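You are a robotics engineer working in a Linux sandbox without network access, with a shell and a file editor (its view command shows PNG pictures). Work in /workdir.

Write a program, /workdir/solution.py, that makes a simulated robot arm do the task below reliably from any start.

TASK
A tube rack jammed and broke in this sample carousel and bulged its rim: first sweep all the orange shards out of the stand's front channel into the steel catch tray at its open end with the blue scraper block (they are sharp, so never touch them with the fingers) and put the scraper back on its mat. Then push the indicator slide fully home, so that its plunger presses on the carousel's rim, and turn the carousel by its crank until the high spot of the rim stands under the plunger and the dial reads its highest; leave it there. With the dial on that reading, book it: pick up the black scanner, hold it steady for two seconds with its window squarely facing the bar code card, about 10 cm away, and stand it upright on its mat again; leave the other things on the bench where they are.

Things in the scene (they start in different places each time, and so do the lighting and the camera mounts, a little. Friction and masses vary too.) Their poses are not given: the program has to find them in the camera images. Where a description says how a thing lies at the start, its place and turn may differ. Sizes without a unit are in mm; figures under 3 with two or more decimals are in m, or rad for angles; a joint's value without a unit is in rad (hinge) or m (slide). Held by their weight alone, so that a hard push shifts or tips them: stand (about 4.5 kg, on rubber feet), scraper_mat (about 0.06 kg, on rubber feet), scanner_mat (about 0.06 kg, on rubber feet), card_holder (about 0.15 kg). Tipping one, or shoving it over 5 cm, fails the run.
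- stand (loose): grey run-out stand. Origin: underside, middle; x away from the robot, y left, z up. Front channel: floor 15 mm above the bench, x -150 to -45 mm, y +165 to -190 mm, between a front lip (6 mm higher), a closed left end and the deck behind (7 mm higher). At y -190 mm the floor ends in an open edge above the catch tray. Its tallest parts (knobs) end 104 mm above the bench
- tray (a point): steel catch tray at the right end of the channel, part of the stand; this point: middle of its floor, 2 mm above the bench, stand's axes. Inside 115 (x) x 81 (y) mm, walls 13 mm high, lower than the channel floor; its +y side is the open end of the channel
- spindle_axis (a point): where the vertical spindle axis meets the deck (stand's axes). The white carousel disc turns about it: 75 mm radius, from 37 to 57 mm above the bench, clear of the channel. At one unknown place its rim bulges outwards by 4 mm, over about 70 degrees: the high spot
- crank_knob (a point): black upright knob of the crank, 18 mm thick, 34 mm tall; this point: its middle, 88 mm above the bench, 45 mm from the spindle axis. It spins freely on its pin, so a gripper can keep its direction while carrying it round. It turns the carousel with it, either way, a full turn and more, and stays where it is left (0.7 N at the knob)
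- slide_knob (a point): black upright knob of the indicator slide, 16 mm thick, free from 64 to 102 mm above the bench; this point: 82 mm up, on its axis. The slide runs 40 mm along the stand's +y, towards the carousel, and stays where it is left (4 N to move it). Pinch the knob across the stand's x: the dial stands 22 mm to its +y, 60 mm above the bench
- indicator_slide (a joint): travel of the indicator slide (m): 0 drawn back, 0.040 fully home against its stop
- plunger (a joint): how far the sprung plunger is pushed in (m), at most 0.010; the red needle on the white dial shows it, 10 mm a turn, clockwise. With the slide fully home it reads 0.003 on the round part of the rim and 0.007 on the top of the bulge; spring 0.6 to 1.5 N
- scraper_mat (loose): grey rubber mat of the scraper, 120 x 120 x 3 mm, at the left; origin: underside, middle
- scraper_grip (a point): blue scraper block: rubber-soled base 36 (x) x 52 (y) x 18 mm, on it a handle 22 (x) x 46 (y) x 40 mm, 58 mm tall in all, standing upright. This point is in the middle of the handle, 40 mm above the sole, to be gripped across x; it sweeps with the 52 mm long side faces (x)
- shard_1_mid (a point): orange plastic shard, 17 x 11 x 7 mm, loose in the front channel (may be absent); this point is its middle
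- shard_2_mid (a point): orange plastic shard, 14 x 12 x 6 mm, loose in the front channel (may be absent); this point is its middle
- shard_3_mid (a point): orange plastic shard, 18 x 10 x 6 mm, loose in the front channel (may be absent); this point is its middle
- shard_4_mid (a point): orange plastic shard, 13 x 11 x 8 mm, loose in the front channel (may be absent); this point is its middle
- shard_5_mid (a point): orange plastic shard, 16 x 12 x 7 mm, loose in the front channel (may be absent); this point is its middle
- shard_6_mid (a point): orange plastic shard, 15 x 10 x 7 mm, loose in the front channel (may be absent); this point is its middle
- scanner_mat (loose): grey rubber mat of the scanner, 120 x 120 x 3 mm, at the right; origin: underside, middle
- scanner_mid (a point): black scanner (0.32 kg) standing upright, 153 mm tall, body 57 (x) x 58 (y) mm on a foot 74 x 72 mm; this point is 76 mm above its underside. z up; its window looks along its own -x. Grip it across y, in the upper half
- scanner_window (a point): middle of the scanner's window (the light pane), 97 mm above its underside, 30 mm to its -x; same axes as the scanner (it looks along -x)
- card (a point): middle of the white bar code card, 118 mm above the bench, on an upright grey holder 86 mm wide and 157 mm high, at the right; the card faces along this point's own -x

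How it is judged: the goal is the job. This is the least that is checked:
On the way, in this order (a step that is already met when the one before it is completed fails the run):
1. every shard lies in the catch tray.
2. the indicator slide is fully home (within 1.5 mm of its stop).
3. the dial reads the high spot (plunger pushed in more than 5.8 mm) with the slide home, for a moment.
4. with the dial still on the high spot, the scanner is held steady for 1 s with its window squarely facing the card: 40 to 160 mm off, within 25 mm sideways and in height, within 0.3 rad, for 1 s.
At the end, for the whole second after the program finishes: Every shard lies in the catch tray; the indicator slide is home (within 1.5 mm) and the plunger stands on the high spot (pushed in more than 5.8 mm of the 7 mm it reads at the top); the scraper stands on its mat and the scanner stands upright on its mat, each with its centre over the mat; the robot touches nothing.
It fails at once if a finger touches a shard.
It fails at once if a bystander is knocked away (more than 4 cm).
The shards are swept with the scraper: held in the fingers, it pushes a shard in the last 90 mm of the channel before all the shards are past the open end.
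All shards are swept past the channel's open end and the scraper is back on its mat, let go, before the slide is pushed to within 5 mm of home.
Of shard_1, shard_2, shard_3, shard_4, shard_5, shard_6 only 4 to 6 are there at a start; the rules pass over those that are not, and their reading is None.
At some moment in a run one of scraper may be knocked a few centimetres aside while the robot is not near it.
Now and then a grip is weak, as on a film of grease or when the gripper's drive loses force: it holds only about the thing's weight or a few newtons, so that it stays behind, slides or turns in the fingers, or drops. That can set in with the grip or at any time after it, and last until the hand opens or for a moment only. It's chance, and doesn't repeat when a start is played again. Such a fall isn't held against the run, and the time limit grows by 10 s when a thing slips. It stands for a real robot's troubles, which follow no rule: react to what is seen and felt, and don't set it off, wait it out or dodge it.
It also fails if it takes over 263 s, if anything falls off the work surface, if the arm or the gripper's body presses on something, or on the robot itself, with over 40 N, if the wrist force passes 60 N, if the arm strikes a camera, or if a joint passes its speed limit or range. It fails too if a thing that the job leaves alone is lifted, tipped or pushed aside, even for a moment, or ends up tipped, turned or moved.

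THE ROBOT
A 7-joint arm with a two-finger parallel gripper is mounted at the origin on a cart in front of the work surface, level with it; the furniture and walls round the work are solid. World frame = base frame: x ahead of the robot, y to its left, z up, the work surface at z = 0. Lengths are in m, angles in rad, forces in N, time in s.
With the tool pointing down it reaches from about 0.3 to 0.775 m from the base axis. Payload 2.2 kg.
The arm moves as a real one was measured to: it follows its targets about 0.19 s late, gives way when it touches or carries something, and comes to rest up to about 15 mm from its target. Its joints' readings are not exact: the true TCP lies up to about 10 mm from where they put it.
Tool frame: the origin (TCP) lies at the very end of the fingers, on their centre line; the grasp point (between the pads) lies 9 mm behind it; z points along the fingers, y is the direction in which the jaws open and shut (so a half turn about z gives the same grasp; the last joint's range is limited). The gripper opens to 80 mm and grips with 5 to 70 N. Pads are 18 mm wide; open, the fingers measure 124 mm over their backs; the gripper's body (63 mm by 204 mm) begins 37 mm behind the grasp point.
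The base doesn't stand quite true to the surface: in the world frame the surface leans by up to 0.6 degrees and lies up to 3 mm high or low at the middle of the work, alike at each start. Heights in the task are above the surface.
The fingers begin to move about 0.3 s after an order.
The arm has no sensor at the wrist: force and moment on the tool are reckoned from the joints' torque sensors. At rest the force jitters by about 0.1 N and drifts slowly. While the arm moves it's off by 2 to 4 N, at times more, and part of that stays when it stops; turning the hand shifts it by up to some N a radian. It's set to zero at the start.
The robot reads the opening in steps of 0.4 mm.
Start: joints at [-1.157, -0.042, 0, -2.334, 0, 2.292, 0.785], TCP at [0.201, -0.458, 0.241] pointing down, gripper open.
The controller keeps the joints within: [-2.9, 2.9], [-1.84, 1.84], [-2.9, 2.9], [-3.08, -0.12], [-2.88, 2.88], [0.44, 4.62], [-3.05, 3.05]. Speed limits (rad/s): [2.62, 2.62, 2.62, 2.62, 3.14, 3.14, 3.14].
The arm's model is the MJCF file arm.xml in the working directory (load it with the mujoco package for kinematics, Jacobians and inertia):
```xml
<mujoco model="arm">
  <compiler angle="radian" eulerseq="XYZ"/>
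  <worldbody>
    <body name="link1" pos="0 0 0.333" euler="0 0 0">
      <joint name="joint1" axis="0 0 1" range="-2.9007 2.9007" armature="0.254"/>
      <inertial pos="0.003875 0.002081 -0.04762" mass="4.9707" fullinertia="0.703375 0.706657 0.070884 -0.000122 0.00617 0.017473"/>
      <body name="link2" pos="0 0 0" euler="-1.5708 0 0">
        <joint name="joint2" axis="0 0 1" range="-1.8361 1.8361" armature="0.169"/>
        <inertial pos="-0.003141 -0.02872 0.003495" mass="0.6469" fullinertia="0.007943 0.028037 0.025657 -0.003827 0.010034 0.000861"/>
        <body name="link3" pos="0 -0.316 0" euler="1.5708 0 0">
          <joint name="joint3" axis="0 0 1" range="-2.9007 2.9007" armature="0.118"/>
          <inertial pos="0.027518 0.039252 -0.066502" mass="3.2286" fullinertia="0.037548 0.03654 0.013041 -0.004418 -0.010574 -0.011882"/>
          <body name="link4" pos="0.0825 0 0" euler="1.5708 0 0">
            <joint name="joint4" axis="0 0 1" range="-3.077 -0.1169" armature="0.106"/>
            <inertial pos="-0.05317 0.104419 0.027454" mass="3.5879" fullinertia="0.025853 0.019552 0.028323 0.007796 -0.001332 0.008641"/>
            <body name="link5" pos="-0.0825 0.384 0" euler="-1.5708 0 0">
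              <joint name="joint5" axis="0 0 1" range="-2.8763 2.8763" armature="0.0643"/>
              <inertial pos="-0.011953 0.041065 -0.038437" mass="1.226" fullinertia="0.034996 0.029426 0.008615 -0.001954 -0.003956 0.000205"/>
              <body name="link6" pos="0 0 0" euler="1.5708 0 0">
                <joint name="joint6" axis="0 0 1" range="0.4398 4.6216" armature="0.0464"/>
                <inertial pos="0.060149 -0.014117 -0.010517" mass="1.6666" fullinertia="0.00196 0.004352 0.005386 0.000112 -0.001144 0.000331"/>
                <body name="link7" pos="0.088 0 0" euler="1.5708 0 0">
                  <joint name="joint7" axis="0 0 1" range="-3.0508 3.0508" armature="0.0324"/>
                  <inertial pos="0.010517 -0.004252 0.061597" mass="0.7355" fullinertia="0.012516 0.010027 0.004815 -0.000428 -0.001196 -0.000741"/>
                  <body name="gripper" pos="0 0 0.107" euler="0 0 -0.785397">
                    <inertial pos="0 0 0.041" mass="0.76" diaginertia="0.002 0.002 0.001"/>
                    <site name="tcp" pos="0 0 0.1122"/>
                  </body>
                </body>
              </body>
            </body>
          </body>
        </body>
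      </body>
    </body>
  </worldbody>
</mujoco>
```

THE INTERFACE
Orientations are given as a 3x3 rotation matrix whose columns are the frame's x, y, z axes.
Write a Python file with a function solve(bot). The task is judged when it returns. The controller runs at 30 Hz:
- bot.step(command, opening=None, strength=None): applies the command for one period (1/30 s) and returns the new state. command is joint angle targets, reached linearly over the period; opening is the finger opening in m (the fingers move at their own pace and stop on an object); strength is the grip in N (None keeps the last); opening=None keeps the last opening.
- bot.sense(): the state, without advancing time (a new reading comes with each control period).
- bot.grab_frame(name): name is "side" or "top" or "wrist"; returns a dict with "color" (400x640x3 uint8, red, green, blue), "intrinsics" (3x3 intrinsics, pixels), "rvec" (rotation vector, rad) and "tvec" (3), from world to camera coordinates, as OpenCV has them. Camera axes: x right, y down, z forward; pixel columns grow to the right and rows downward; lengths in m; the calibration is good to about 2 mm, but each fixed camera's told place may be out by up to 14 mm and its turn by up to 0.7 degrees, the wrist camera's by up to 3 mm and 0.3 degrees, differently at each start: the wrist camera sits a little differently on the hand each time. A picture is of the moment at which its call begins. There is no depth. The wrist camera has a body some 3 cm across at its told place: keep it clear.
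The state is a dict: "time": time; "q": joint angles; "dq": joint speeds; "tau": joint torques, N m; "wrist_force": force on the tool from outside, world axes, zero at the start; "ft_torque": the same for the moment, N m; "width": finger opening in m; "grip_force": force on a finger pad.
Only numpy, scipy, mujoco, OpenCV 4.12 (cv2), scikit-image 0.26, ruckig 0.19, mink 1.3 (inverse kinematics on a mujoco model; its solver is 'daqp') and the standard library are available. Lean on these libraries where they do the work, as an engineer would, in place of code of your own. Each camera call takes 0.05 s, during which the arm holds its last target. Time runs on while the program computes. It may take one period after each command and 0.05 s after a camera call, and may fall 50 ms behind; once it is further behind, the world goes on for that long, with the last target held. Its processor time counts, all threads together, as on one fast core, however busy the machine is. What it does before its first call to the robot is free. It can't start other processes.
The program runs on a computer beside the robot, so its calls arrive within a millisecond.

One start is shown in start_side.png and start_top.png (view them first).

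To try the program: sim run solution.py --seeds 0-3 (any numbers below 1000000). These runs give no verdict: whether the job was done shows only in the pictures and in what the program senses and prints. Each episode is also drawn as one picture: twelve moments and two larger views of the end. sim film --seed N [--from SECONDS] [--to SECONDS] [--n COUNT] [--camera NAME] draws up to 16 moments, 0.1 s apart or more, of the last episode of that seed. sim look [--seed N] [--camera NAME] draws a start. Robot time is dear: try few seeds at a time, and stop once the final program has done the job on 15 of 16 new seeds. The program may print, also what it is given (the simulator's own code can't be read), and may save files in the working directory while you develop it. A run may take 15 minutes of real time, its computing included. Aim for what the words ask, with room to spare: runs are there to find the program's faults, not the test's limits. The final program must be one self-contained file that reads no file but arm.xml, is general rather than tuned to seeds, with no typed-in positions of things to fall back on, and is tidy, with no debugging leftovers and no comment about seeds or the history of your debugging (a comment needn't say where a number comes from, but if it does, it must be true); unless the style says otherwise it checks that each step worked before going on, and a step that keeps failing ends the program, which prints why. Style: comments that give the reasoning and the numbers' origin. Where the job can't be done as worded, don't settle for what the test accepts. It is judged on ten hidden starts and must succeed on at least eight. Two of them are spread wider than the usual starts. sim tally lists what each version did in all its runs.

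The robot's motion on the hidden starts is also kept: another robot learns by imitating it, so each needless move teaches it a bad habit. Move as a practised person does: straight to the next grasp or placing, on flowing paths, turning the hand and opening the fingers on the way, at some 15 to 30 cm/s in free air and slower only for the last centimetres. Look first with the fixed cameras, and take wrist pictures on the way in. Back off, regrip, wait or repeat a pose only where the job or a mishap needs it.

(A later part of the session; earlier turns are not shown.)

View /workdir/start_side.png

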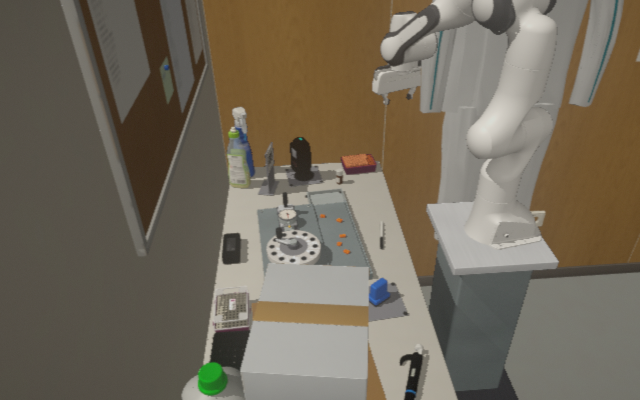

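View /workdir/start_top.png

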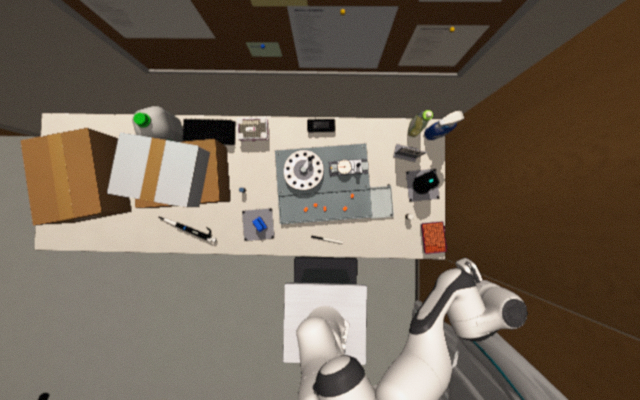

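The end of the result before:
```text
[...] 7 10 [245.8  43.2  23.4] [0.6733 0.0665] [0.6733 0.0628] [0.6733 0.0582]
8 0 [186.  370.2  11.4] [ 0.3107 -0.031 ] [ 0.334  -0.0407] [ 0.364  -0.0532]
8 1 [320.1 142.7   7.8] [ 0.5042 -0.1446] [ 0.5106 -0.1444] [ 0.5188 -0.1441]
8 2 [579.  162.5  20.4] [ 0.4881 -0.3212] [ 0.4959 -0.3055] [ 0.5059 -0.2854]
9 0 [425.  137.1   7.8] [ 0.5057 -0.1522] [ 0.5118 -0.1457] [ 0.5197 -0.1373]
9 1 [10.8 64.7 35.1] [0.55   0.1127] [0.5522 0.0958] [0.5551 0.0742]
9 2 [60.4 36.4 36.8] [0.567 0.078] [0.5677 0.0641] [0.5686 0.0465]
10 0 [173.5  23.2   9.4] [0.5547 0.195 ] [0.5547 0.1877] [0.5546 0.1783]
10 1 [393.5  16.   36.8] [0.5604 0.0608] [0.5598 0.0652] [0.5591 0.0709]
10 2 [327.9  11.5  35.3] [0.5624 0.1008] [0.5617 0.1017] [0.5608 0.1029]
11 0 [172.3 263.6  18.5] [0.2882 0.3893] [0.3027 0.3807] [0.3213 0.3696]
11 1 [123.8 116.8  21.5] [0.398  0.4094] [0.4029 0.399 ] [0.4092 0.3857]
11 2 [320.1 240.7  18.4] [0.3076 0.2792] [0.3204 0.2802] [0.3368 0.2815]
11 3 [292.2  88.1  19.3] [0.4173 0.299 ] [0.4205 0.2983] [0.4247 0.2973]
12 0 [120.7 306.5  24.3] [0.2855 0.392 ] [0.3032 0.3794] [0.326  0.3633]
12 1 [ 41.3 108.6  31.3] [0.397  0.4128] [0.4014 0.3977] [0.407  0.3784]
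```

```bash
cd /workdir; cat > dev/ba2.py <<'E'
from util import *
from scipy.optimize import least_squares
from scipy.spatial.transform import Rotation as Ro
log,pics=pickle.load(open('data/survey_739b94.pkl','rb'))
W=[p[2] for p in pics[2:]];Q=[p[1]['q'] for p in pics[2:]]
obs={'m1':[(0,260.8,106.6),(1,277.1,223.9),(2,315.7,175.3),(3,239.9,163.8),(8,579,162.5)],
'm2':[(0,389.7,75.5),(2,305.8,305.4),(3,76.6,177.2)],'m3':[(1,284.1,76.8),(2,464.7,185.6),(3,259,305.5)],
'sFR':[(3,515,162.2),(5,184.9,279.5),(8,320.1,142.7),(9,425,137.1),(7,491,228.3),(1,30,209.7),(0,48.3,150.5)],
'sBR':[(4,497.1,263.5),(5,466.4,311.7),(7,537.8,52),(3,493,363.3)],
'sFL':[(6,132.5,285.5),(10,173.5,23.2),(7,117.8,190.6)],'sBL':[(6,127.8,5.3),(7,109,3.8)],
'hub':[(4,420.6,143.7),(5,355.1,171.5),(7,430.1,145.9)],
'h0':[(6,329.7,314.9),(7,241.4,197.3),(10,393.5,16),(9,10.8,64.7)],'h1':[(6,268.6,309.6),(7,202,194.2),(10,327.9,11.5)],
'h2':[(6,215.5,276.8),(7,167.4,172.7)],'h3':[(6,184.1,223.5),(7,145.8,137.2)],'h4':[(6,183.8,159.3),(7,143.7,95.5)],
'h7':[(6,362.3,78.7),(7,245.8,43.2)],'h8':[(6,420,123.1),(7,282.7,69.4)],'h9':[(6,442.7,185.7),(7,301.4,110)],'h10':[(6,429.2,247.5),(7,298.3,149.7)],'h11':[(6,388,293.7),(7,276.2,181.7),(9,60.4,36.4)],
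'k1':[(11,172.3,263.6),(12,120.7,306.5)],'k2':[(11,123.8,116.8),(12,41.3,108.6)]}
K=W[0]['intrinsics'];p,R=fk(Q[0]);Rc=cv2.Rodrigues(W[0]['rvec'])[0];hp=R.T@(-Rc.T@W[0]['tvec']-p);hR=R.T@Rc.T
names=list(obs)
def cam(i,x):
    p,R=fk(Q[i]+x[:7]);return p+R@(hp+x[7:10]),R@hR@Ro.from_rotvec(x[10:13]).as_matrix()
def res(x):
    C=[cam(i,x) for i in range(len(W))];P=x[14:].reshape(-1,3);r=[]
    for n,pt in zip(names,P):
        for i,u,v in obs[n]:
            c=C[i][1].T@(pt-C[i][0]);c=c/c[2];c[:2]*=1+x[13]*(c[0]**2+c[1]**2);r+=list((K@c)[:2]-[u,v])
    return np.r_[r,x[:7]/.02,x[7:10]/.005,x[10:13]/.008,x[13]]
x0=np.r_[np.zeros(14),np.tile([.55,0,0],len(names))]
s=least_squares(res,x0);x=s.x;print(s.fun[:-14].std(),abs(s.fun).max(),x[:14])
P=dict(zip(names,x[14:].reshape(-1,3)))
for n in P: print(n,P[n])
H=np.array([P[n] for n in P if n[0]=='h' and n!='hub'])
c=least_squares(lambda c:np.hypot(*(H[:,:2]-c[:2]).T)-c[2],[.6,.08,.06]).x;print('ring',c)
e=P['sFL']-P['sFR'];yaw=np.arctan2(e[1],e[0])-np.pi/2;print(yaw)
Rz=Ro.from_rotvec([0,0,yaw]).as_matrix()
for n in ('sFL','sFR','sBL','sBR','hub'): print(n,Rz.T@(P[n]-[c[0],c[1],H[:,2].mean()-.057]))
print(np.linalg.norm(P['m1']-P['m2']),np.linalg.norm(P['m1']-P['m3']),np.linalg.norm(P['k1']-P['k2']))
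for i in range(len(W)): print(i,(fk(Q[i]+x[:7])[0]-fk(Q[i])[0])*1000)
F=[]
for i,f in enumerate(W):
    pc,Rr=cam(i,x);o=np.array([c[0],c[1],H[:,2].mean()-.057]);Rn=Rr.T@Rz;F.append(dict(f,rvec=cv2.Rodrigues(Rn)[0].ravel(),tvec=Rr.T@(o-pc)))
pickle.dump(F,open('data/F.pkl','wb'))
def gr(im,cx,cy,w,h,res):
    im=im.copy()
    for x in np.arange(-.3,.3,.02): v=int(round((cx+h/2-x)/res));cv2.line(im,(0,v),(2000,v),(0,200,255),1) ;cv2.putText(im,f'{x*1000:.0f}',(0,v),0,.4,(255,0,0))
    for y in np.arange(-.6,.3,.02): u=int(round((cy+w/2-y)/res));cv2.line(im,(u,0),(u,2000),(0,200,255),1);cv2.putText(im,f'{y*1000:.0f}',(u,12),0,.4,(255,0,0))
    return im
a=(-.04,-.12,.54,.3,.0003)
save('a',np.vstack([gr(ortho(F[7],.022,*a),*a),gr(ortho(F[7],.057,*a),*a)]))
pol=[]
for i in (6,7):
    o=ortho(F[i],.057,0,0,.18,.18,.0002);pp=cv2.warpPolar(o,(450,1800),(450,450),450,cv2.INTER_CUBIC);pol.append(cv2.resize(pp[:,330:430].transpose(1,0,2),(1800,400)))
save('b',np.vstack(pol))
E
python dev/ba2.py
```

View /workdir/pics/a.png

View /workdir/pics/b.png

```text
0.1805833460109056 0.8479163469038156 [-0.      0.0062  0.0094  0.0014  0.0139 -0.0026  0.0011  0.0015 -0.0012  0.      0.0006  0.003   0.0015 -0.0085]
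m1 [ 0.4928 -0.3062  0.0063]
m2 [ 0.4838 -0.413   0.007 ]
m3 [ 0.6    -0.3152  0.006 ]
sFR [ 0.5143 -0.1357  0.0286]
sBR [ 0.6636 -0.1534  0.0284]
sFL [0.5532 0.1924 0.0301]
sBL [0.7025 0.1764 0.0261]
hub [ 0.5982 -0.0666  0.0631]
h0 [0.5573 0.079  0.061 ]
h1 [0.5593 0.1101 0.0602]
h2 [0.5785 0.1353 0.0617]
h3 [0.6068 0.148  0.0622]
h4 [0.6378 0.1451 0.0624]
h7 [0.6729 0.0681 0.0616]
h8 [0.6548 0.0428 0.0619]
h9 [0.6261 0.0297 0.0604]
h10 [0.5957 0.033  0.0614]
h11 [0.5705 0.0508 0.062 ]
k1 [0.2904 0.3907 0.0091]
k2 [0.3965 0.409  0.0099]
ring [0.6164 0.0891 0.06  ]
-0.11783073945507838
sFL [-0.0749  0.0952  0.0256]
sFR [-0.0749 -0.2352  0.0241]
sBL [0.0752 0.0969 0.0216]
sBR [ 0.0753 -0.2352  0.024 ]
hub [ 0.0002 -0.1567  0.0586]
0.10716310912358769 0.10758028148524891 0.10775336963529232
0 [ 4.1472  5.968  -3.1348]
1 [ 3.6083  7.0594 -3.5838]
2 [ 3.0362  6.6072 -3.2117]
3 [ 2.3951  6.5337 -3.1077]
4 [ 0.3437  6.9056 -3.1065]
5 [ 0.0077  7.1976 -3.3456]
6 [-1.9034  7.0978 -3.445 ]
7 [-0.4158  7.6647 -3.2975]
8 [ 0.981   6.3045 -2.8928]
9 [ 0.2044  6.1607 -2.7896]
10 [-2.029   5.541  -2.6866]
11 [-3.9768  3.9839 -2.5778]
12 [-3.9594  3.1391 -2.545 ]
```

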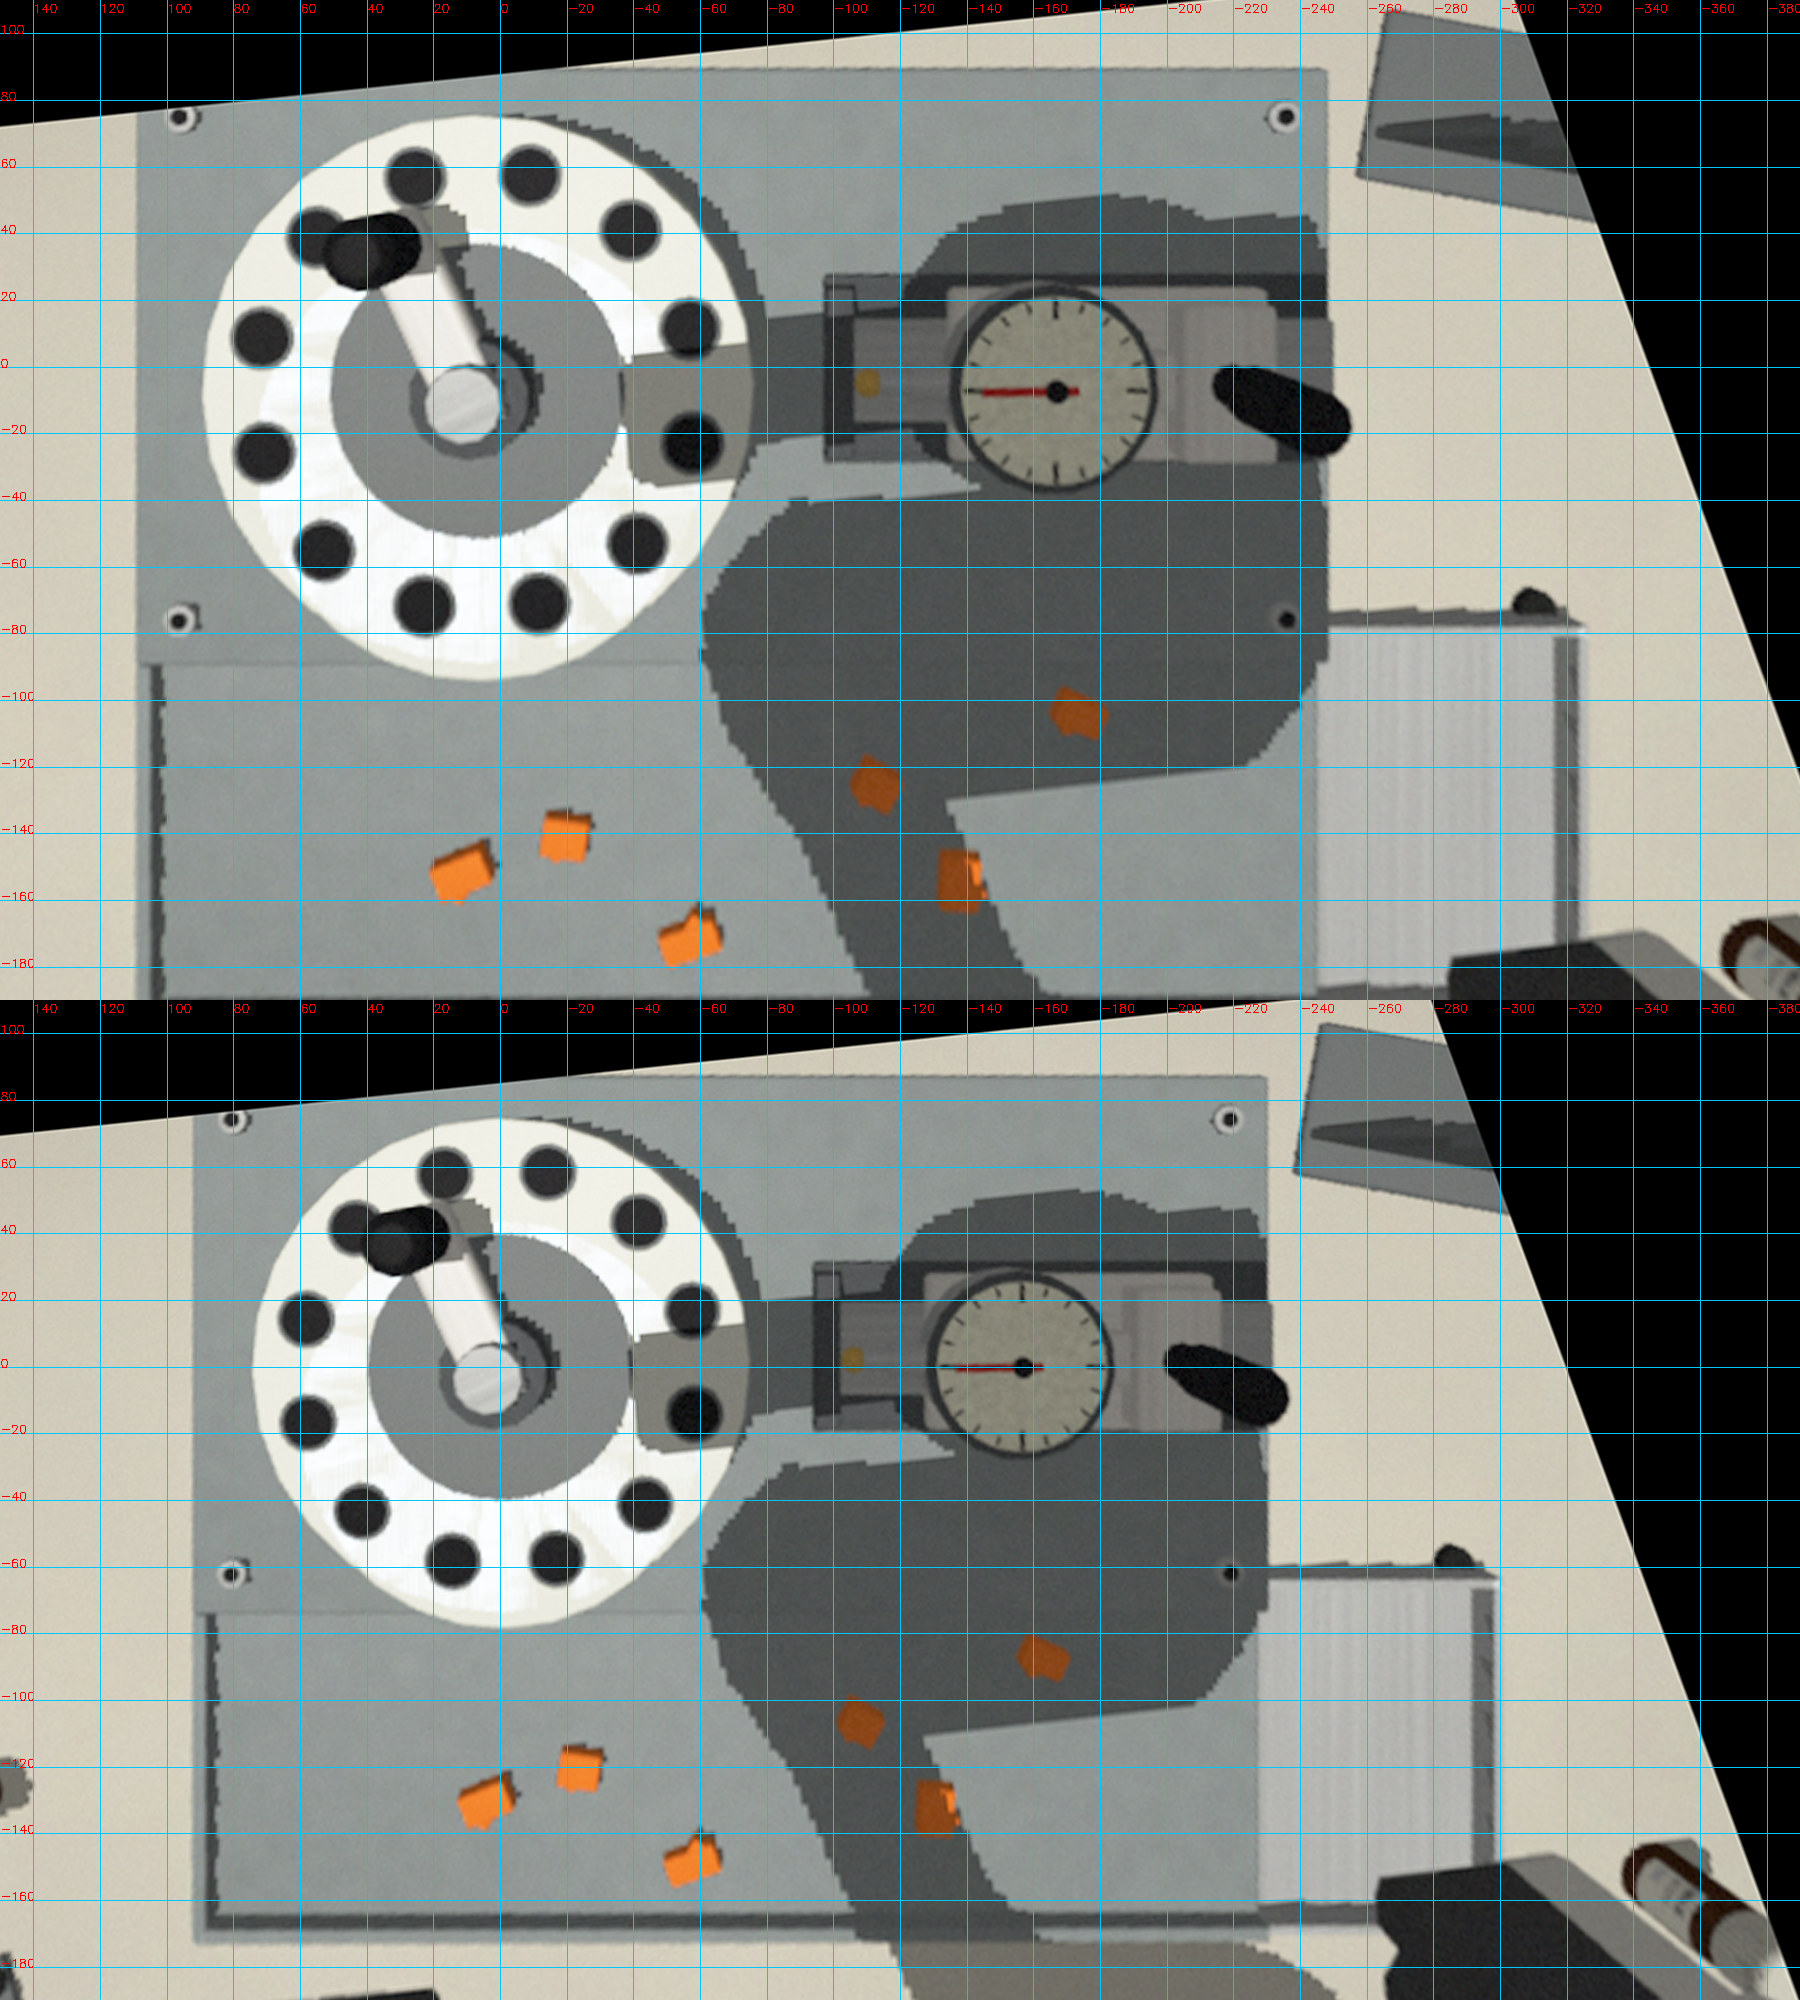

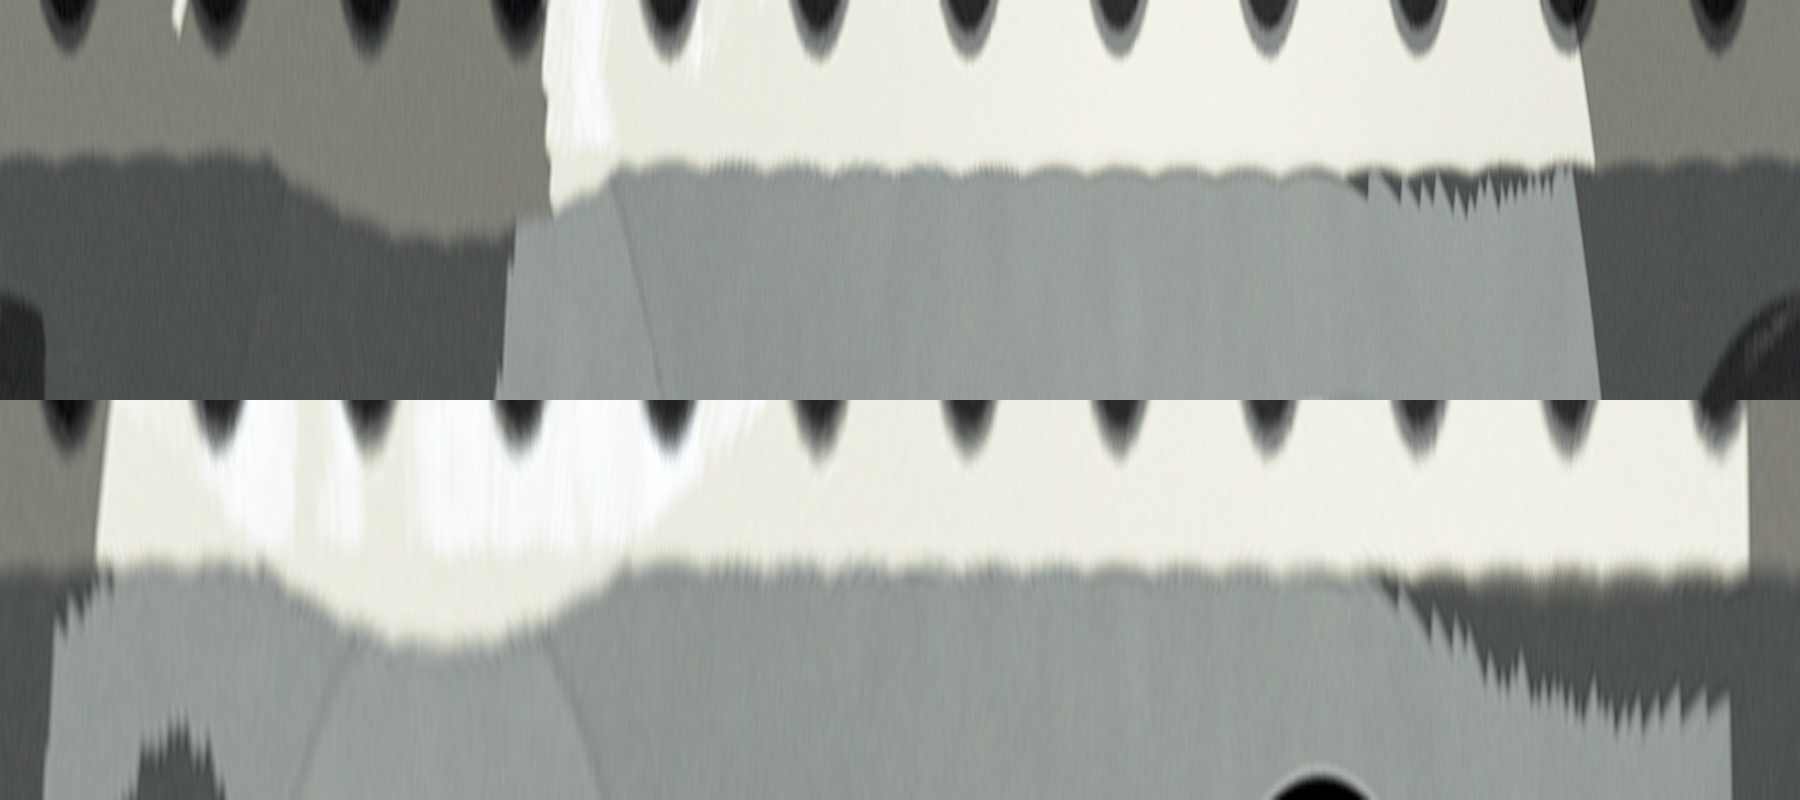

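```bash
cd /workdir; cat > dev/armsim.py <<'E'
import numpy as np, mujoco
class Sim:
    """local copy of the identified arm, for servo tuning"""
    def __init__(s,fr=(.72,1.12,.6,.67,.7,.76,.32),visc=(1.,.3,.5,.6,.3,.4,.1),w=2.4,D=.072,q0=(-1.157,-0.042,0,-2.334,0,2.292,0.785)):
        s.m=mujoco.MjModel.from_xml_path('/workdir/arm.xml');s.m.opt.gravity[:]=0;s.m.opt.timestep=1/600;s.m.dof_frictionloss[:]=fr;s.m.dof_damping[:]=visc
        s.m.opt.noslip_iterations=3
        s.d=mujoco.MjData(s.m);s.d.qpos[:]=q0;s.ts=[0.];s.qs=[np.array(q0,float)];s.w=w;s.D=D;s.f=np.zeros(3);mujoco.mj_forward(s.m,s.d)
    def run(s,T):
        m,d=s.m,s.d;J=np.zeros((6,7));ts=np.array(s.ts[-12:]);qs=np.array(s.qs[-12:]);n=int(round(T*600))
        tt=d.time+np.arange(n)/600-s.D;Q=np.array([np.interp(tt,ts,qs[:,j]) for j in range(7)]).T
        for qd in Q:
            mujoco.mj_jac(m,d,J[:3],J[3:],d.xpos[-1],m.nbody-1);e=qd-d.qpos
            d.qfrc_applied[:]=J.T@(KX*(J@e)-BX*(J@d.qvel)+np.r_[s.f+[0,0,-s.w],0,0,0])+KQ*e-BQ*d.qvel+d.qfrc_bias;mujoco.mj_step(m,d)
    def step(s,q,opening=None,strength=None):
        s.ts.append(s.d.time+1/30);s.qs.append(np.array(q));s.run(1/30);return s.sense()
    def hold(s,T): s.ts.append(s.d.time+T);s.qs.append(s.qs[-1]);s.run(T)
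    def sense(s): return dict(time=s.d.time,q=s.d.qpos.copy(),dq=s.d.qvel.copy(),wrist_force=np.zeros(3),width=.08,grip_force=0.)
KX=np.array([400]*3+[15]*3);BX=np.array([37]*3+[2]*3);KQ=np.array([40,30,50,25,35,25,10]);BQ=np.array([4,6,5,5,3,2,1])
if __name__=='__main__':
    import pickle
    from scipy.optimize import least_squares
    np.set_printoptions(precision=3,suppress=True)
    log,pics=pickle.load(open('data/survey_739b94.pkl','rb'))
    def res(x):
        s=Sim(x[:7],x[7:14],x[14],x[15]);r=[]
        for _,qc,st in log:
            g=st['time']-1/30-s.d.time
            if g>.004: s.hold(g)
            r.append(s.step(qc)['q']-st['q'])
        return np.ravel(r)
    x=np.array([.72,1.12,.6,.67,.7,.76,.32,1.,.3,.5,.6,.3,.4,.1,2.4,.072]);print(res(x).reshape(-1,7).std(0)*1000)
    o=least_squares(res,x,diff_step=.02,x_scale=x,max_nfev=6,bounds=(0,9));print(o.x,o.fun.reshape(-1,7).std(0)*1000)
E
time python dev/armsim.py
cat > dev/v5.py <<'E'
from util import *
F=pickle.load(open('data/F.pkl','rb'))
def gr(f,z,cx,cy,w,h,res,st=.01,gam=1):
    im=ortho(f,z,cx-.045,cy-.055,w,h,res);im=(255*(im/255)**gam).astype(np.uint8)
    for x in np.arange(-.3,.3,st): v=int(round((cx+h/2-x)/res));cv2.line(im,(0,v),(2000,v),(0,200,255),1) ;cv2.putText(im,f'{x*1000:.0f}',(0,v),0,.35,(255,0,0))
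    for y in np.arange(-.6,.3,st*2): u=int(round((cy+w/2-y)/res));cv2.line(im,(u,0),(u,2000),(0,200,255),1);cv2.putText(im,f'{y*1000:.0f}',(u,12),0,.35,(255,0,0))
    return cv2.resize(im,(900,600))
save('a',grid([gr(F[10],.021,-.1,.1,.18,.12,.0002),gr(F[8],.015,-.1,-.2,.18,.12,.0002),gr(F[7],.004,.14,-.23,.18,.12,.0002),gr(F[3],.004,.12,-.24,.18,.12,.0002),gr(F[1],.153,0,-.38,.18,.12,.0002,gam=.5),gr(F[3],.003,0,-.38,.27,.18,.0003,gam=.5)],2))
def tri(obs):
    A=[];b=[]
    for i,u,v in obs:
        R=cv2.Rodrigues(F[i]['rvec'])[0];c=-R.T@F[i]['tvec'];r=R.T@np.linalg.solve(F[i]['intrinsics'],[u,v,1]);r/=np.linalg.norm(r);P=np.eye(3)-np.outer(r,r);A.append(P);b.append(P@c)
    return (np.linalg.lstsq(np.vstack(A),np.concatenate(b),rcond=None)[0]+[.045,.055,0])*1000
save('b',grid([cv2.resize((255*(F[i]['color']/255)**.7).astype(np.uint8)[y:y+200,x:x+300],None,fx=3,fy=3,interpolation=cv2.INTER_CUBIC) for i,x,y in ((3,340,200),(1,0,0),(5,200,200),(7,340,0),(2,340,0),(4,340,200))],2))
E
python dev/v5.py
```

View /workdir/pics/a.png

View /workdir/pics/b.png

```text
[1.769 1.883 1.559 1.945 0.029 1.633 0.615]
[0.712 1.007 0.772 0.842 0.917 0.701 0.324 2.285 1.317 0.001 0.687 2.704
 0.512 0.253 2.62  0.064] [0.843 1.064 0.474 1.139 0.029 1.5   0.789]

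real	2m12.856s
user	2m13.595s
sys	0m0.450s
```

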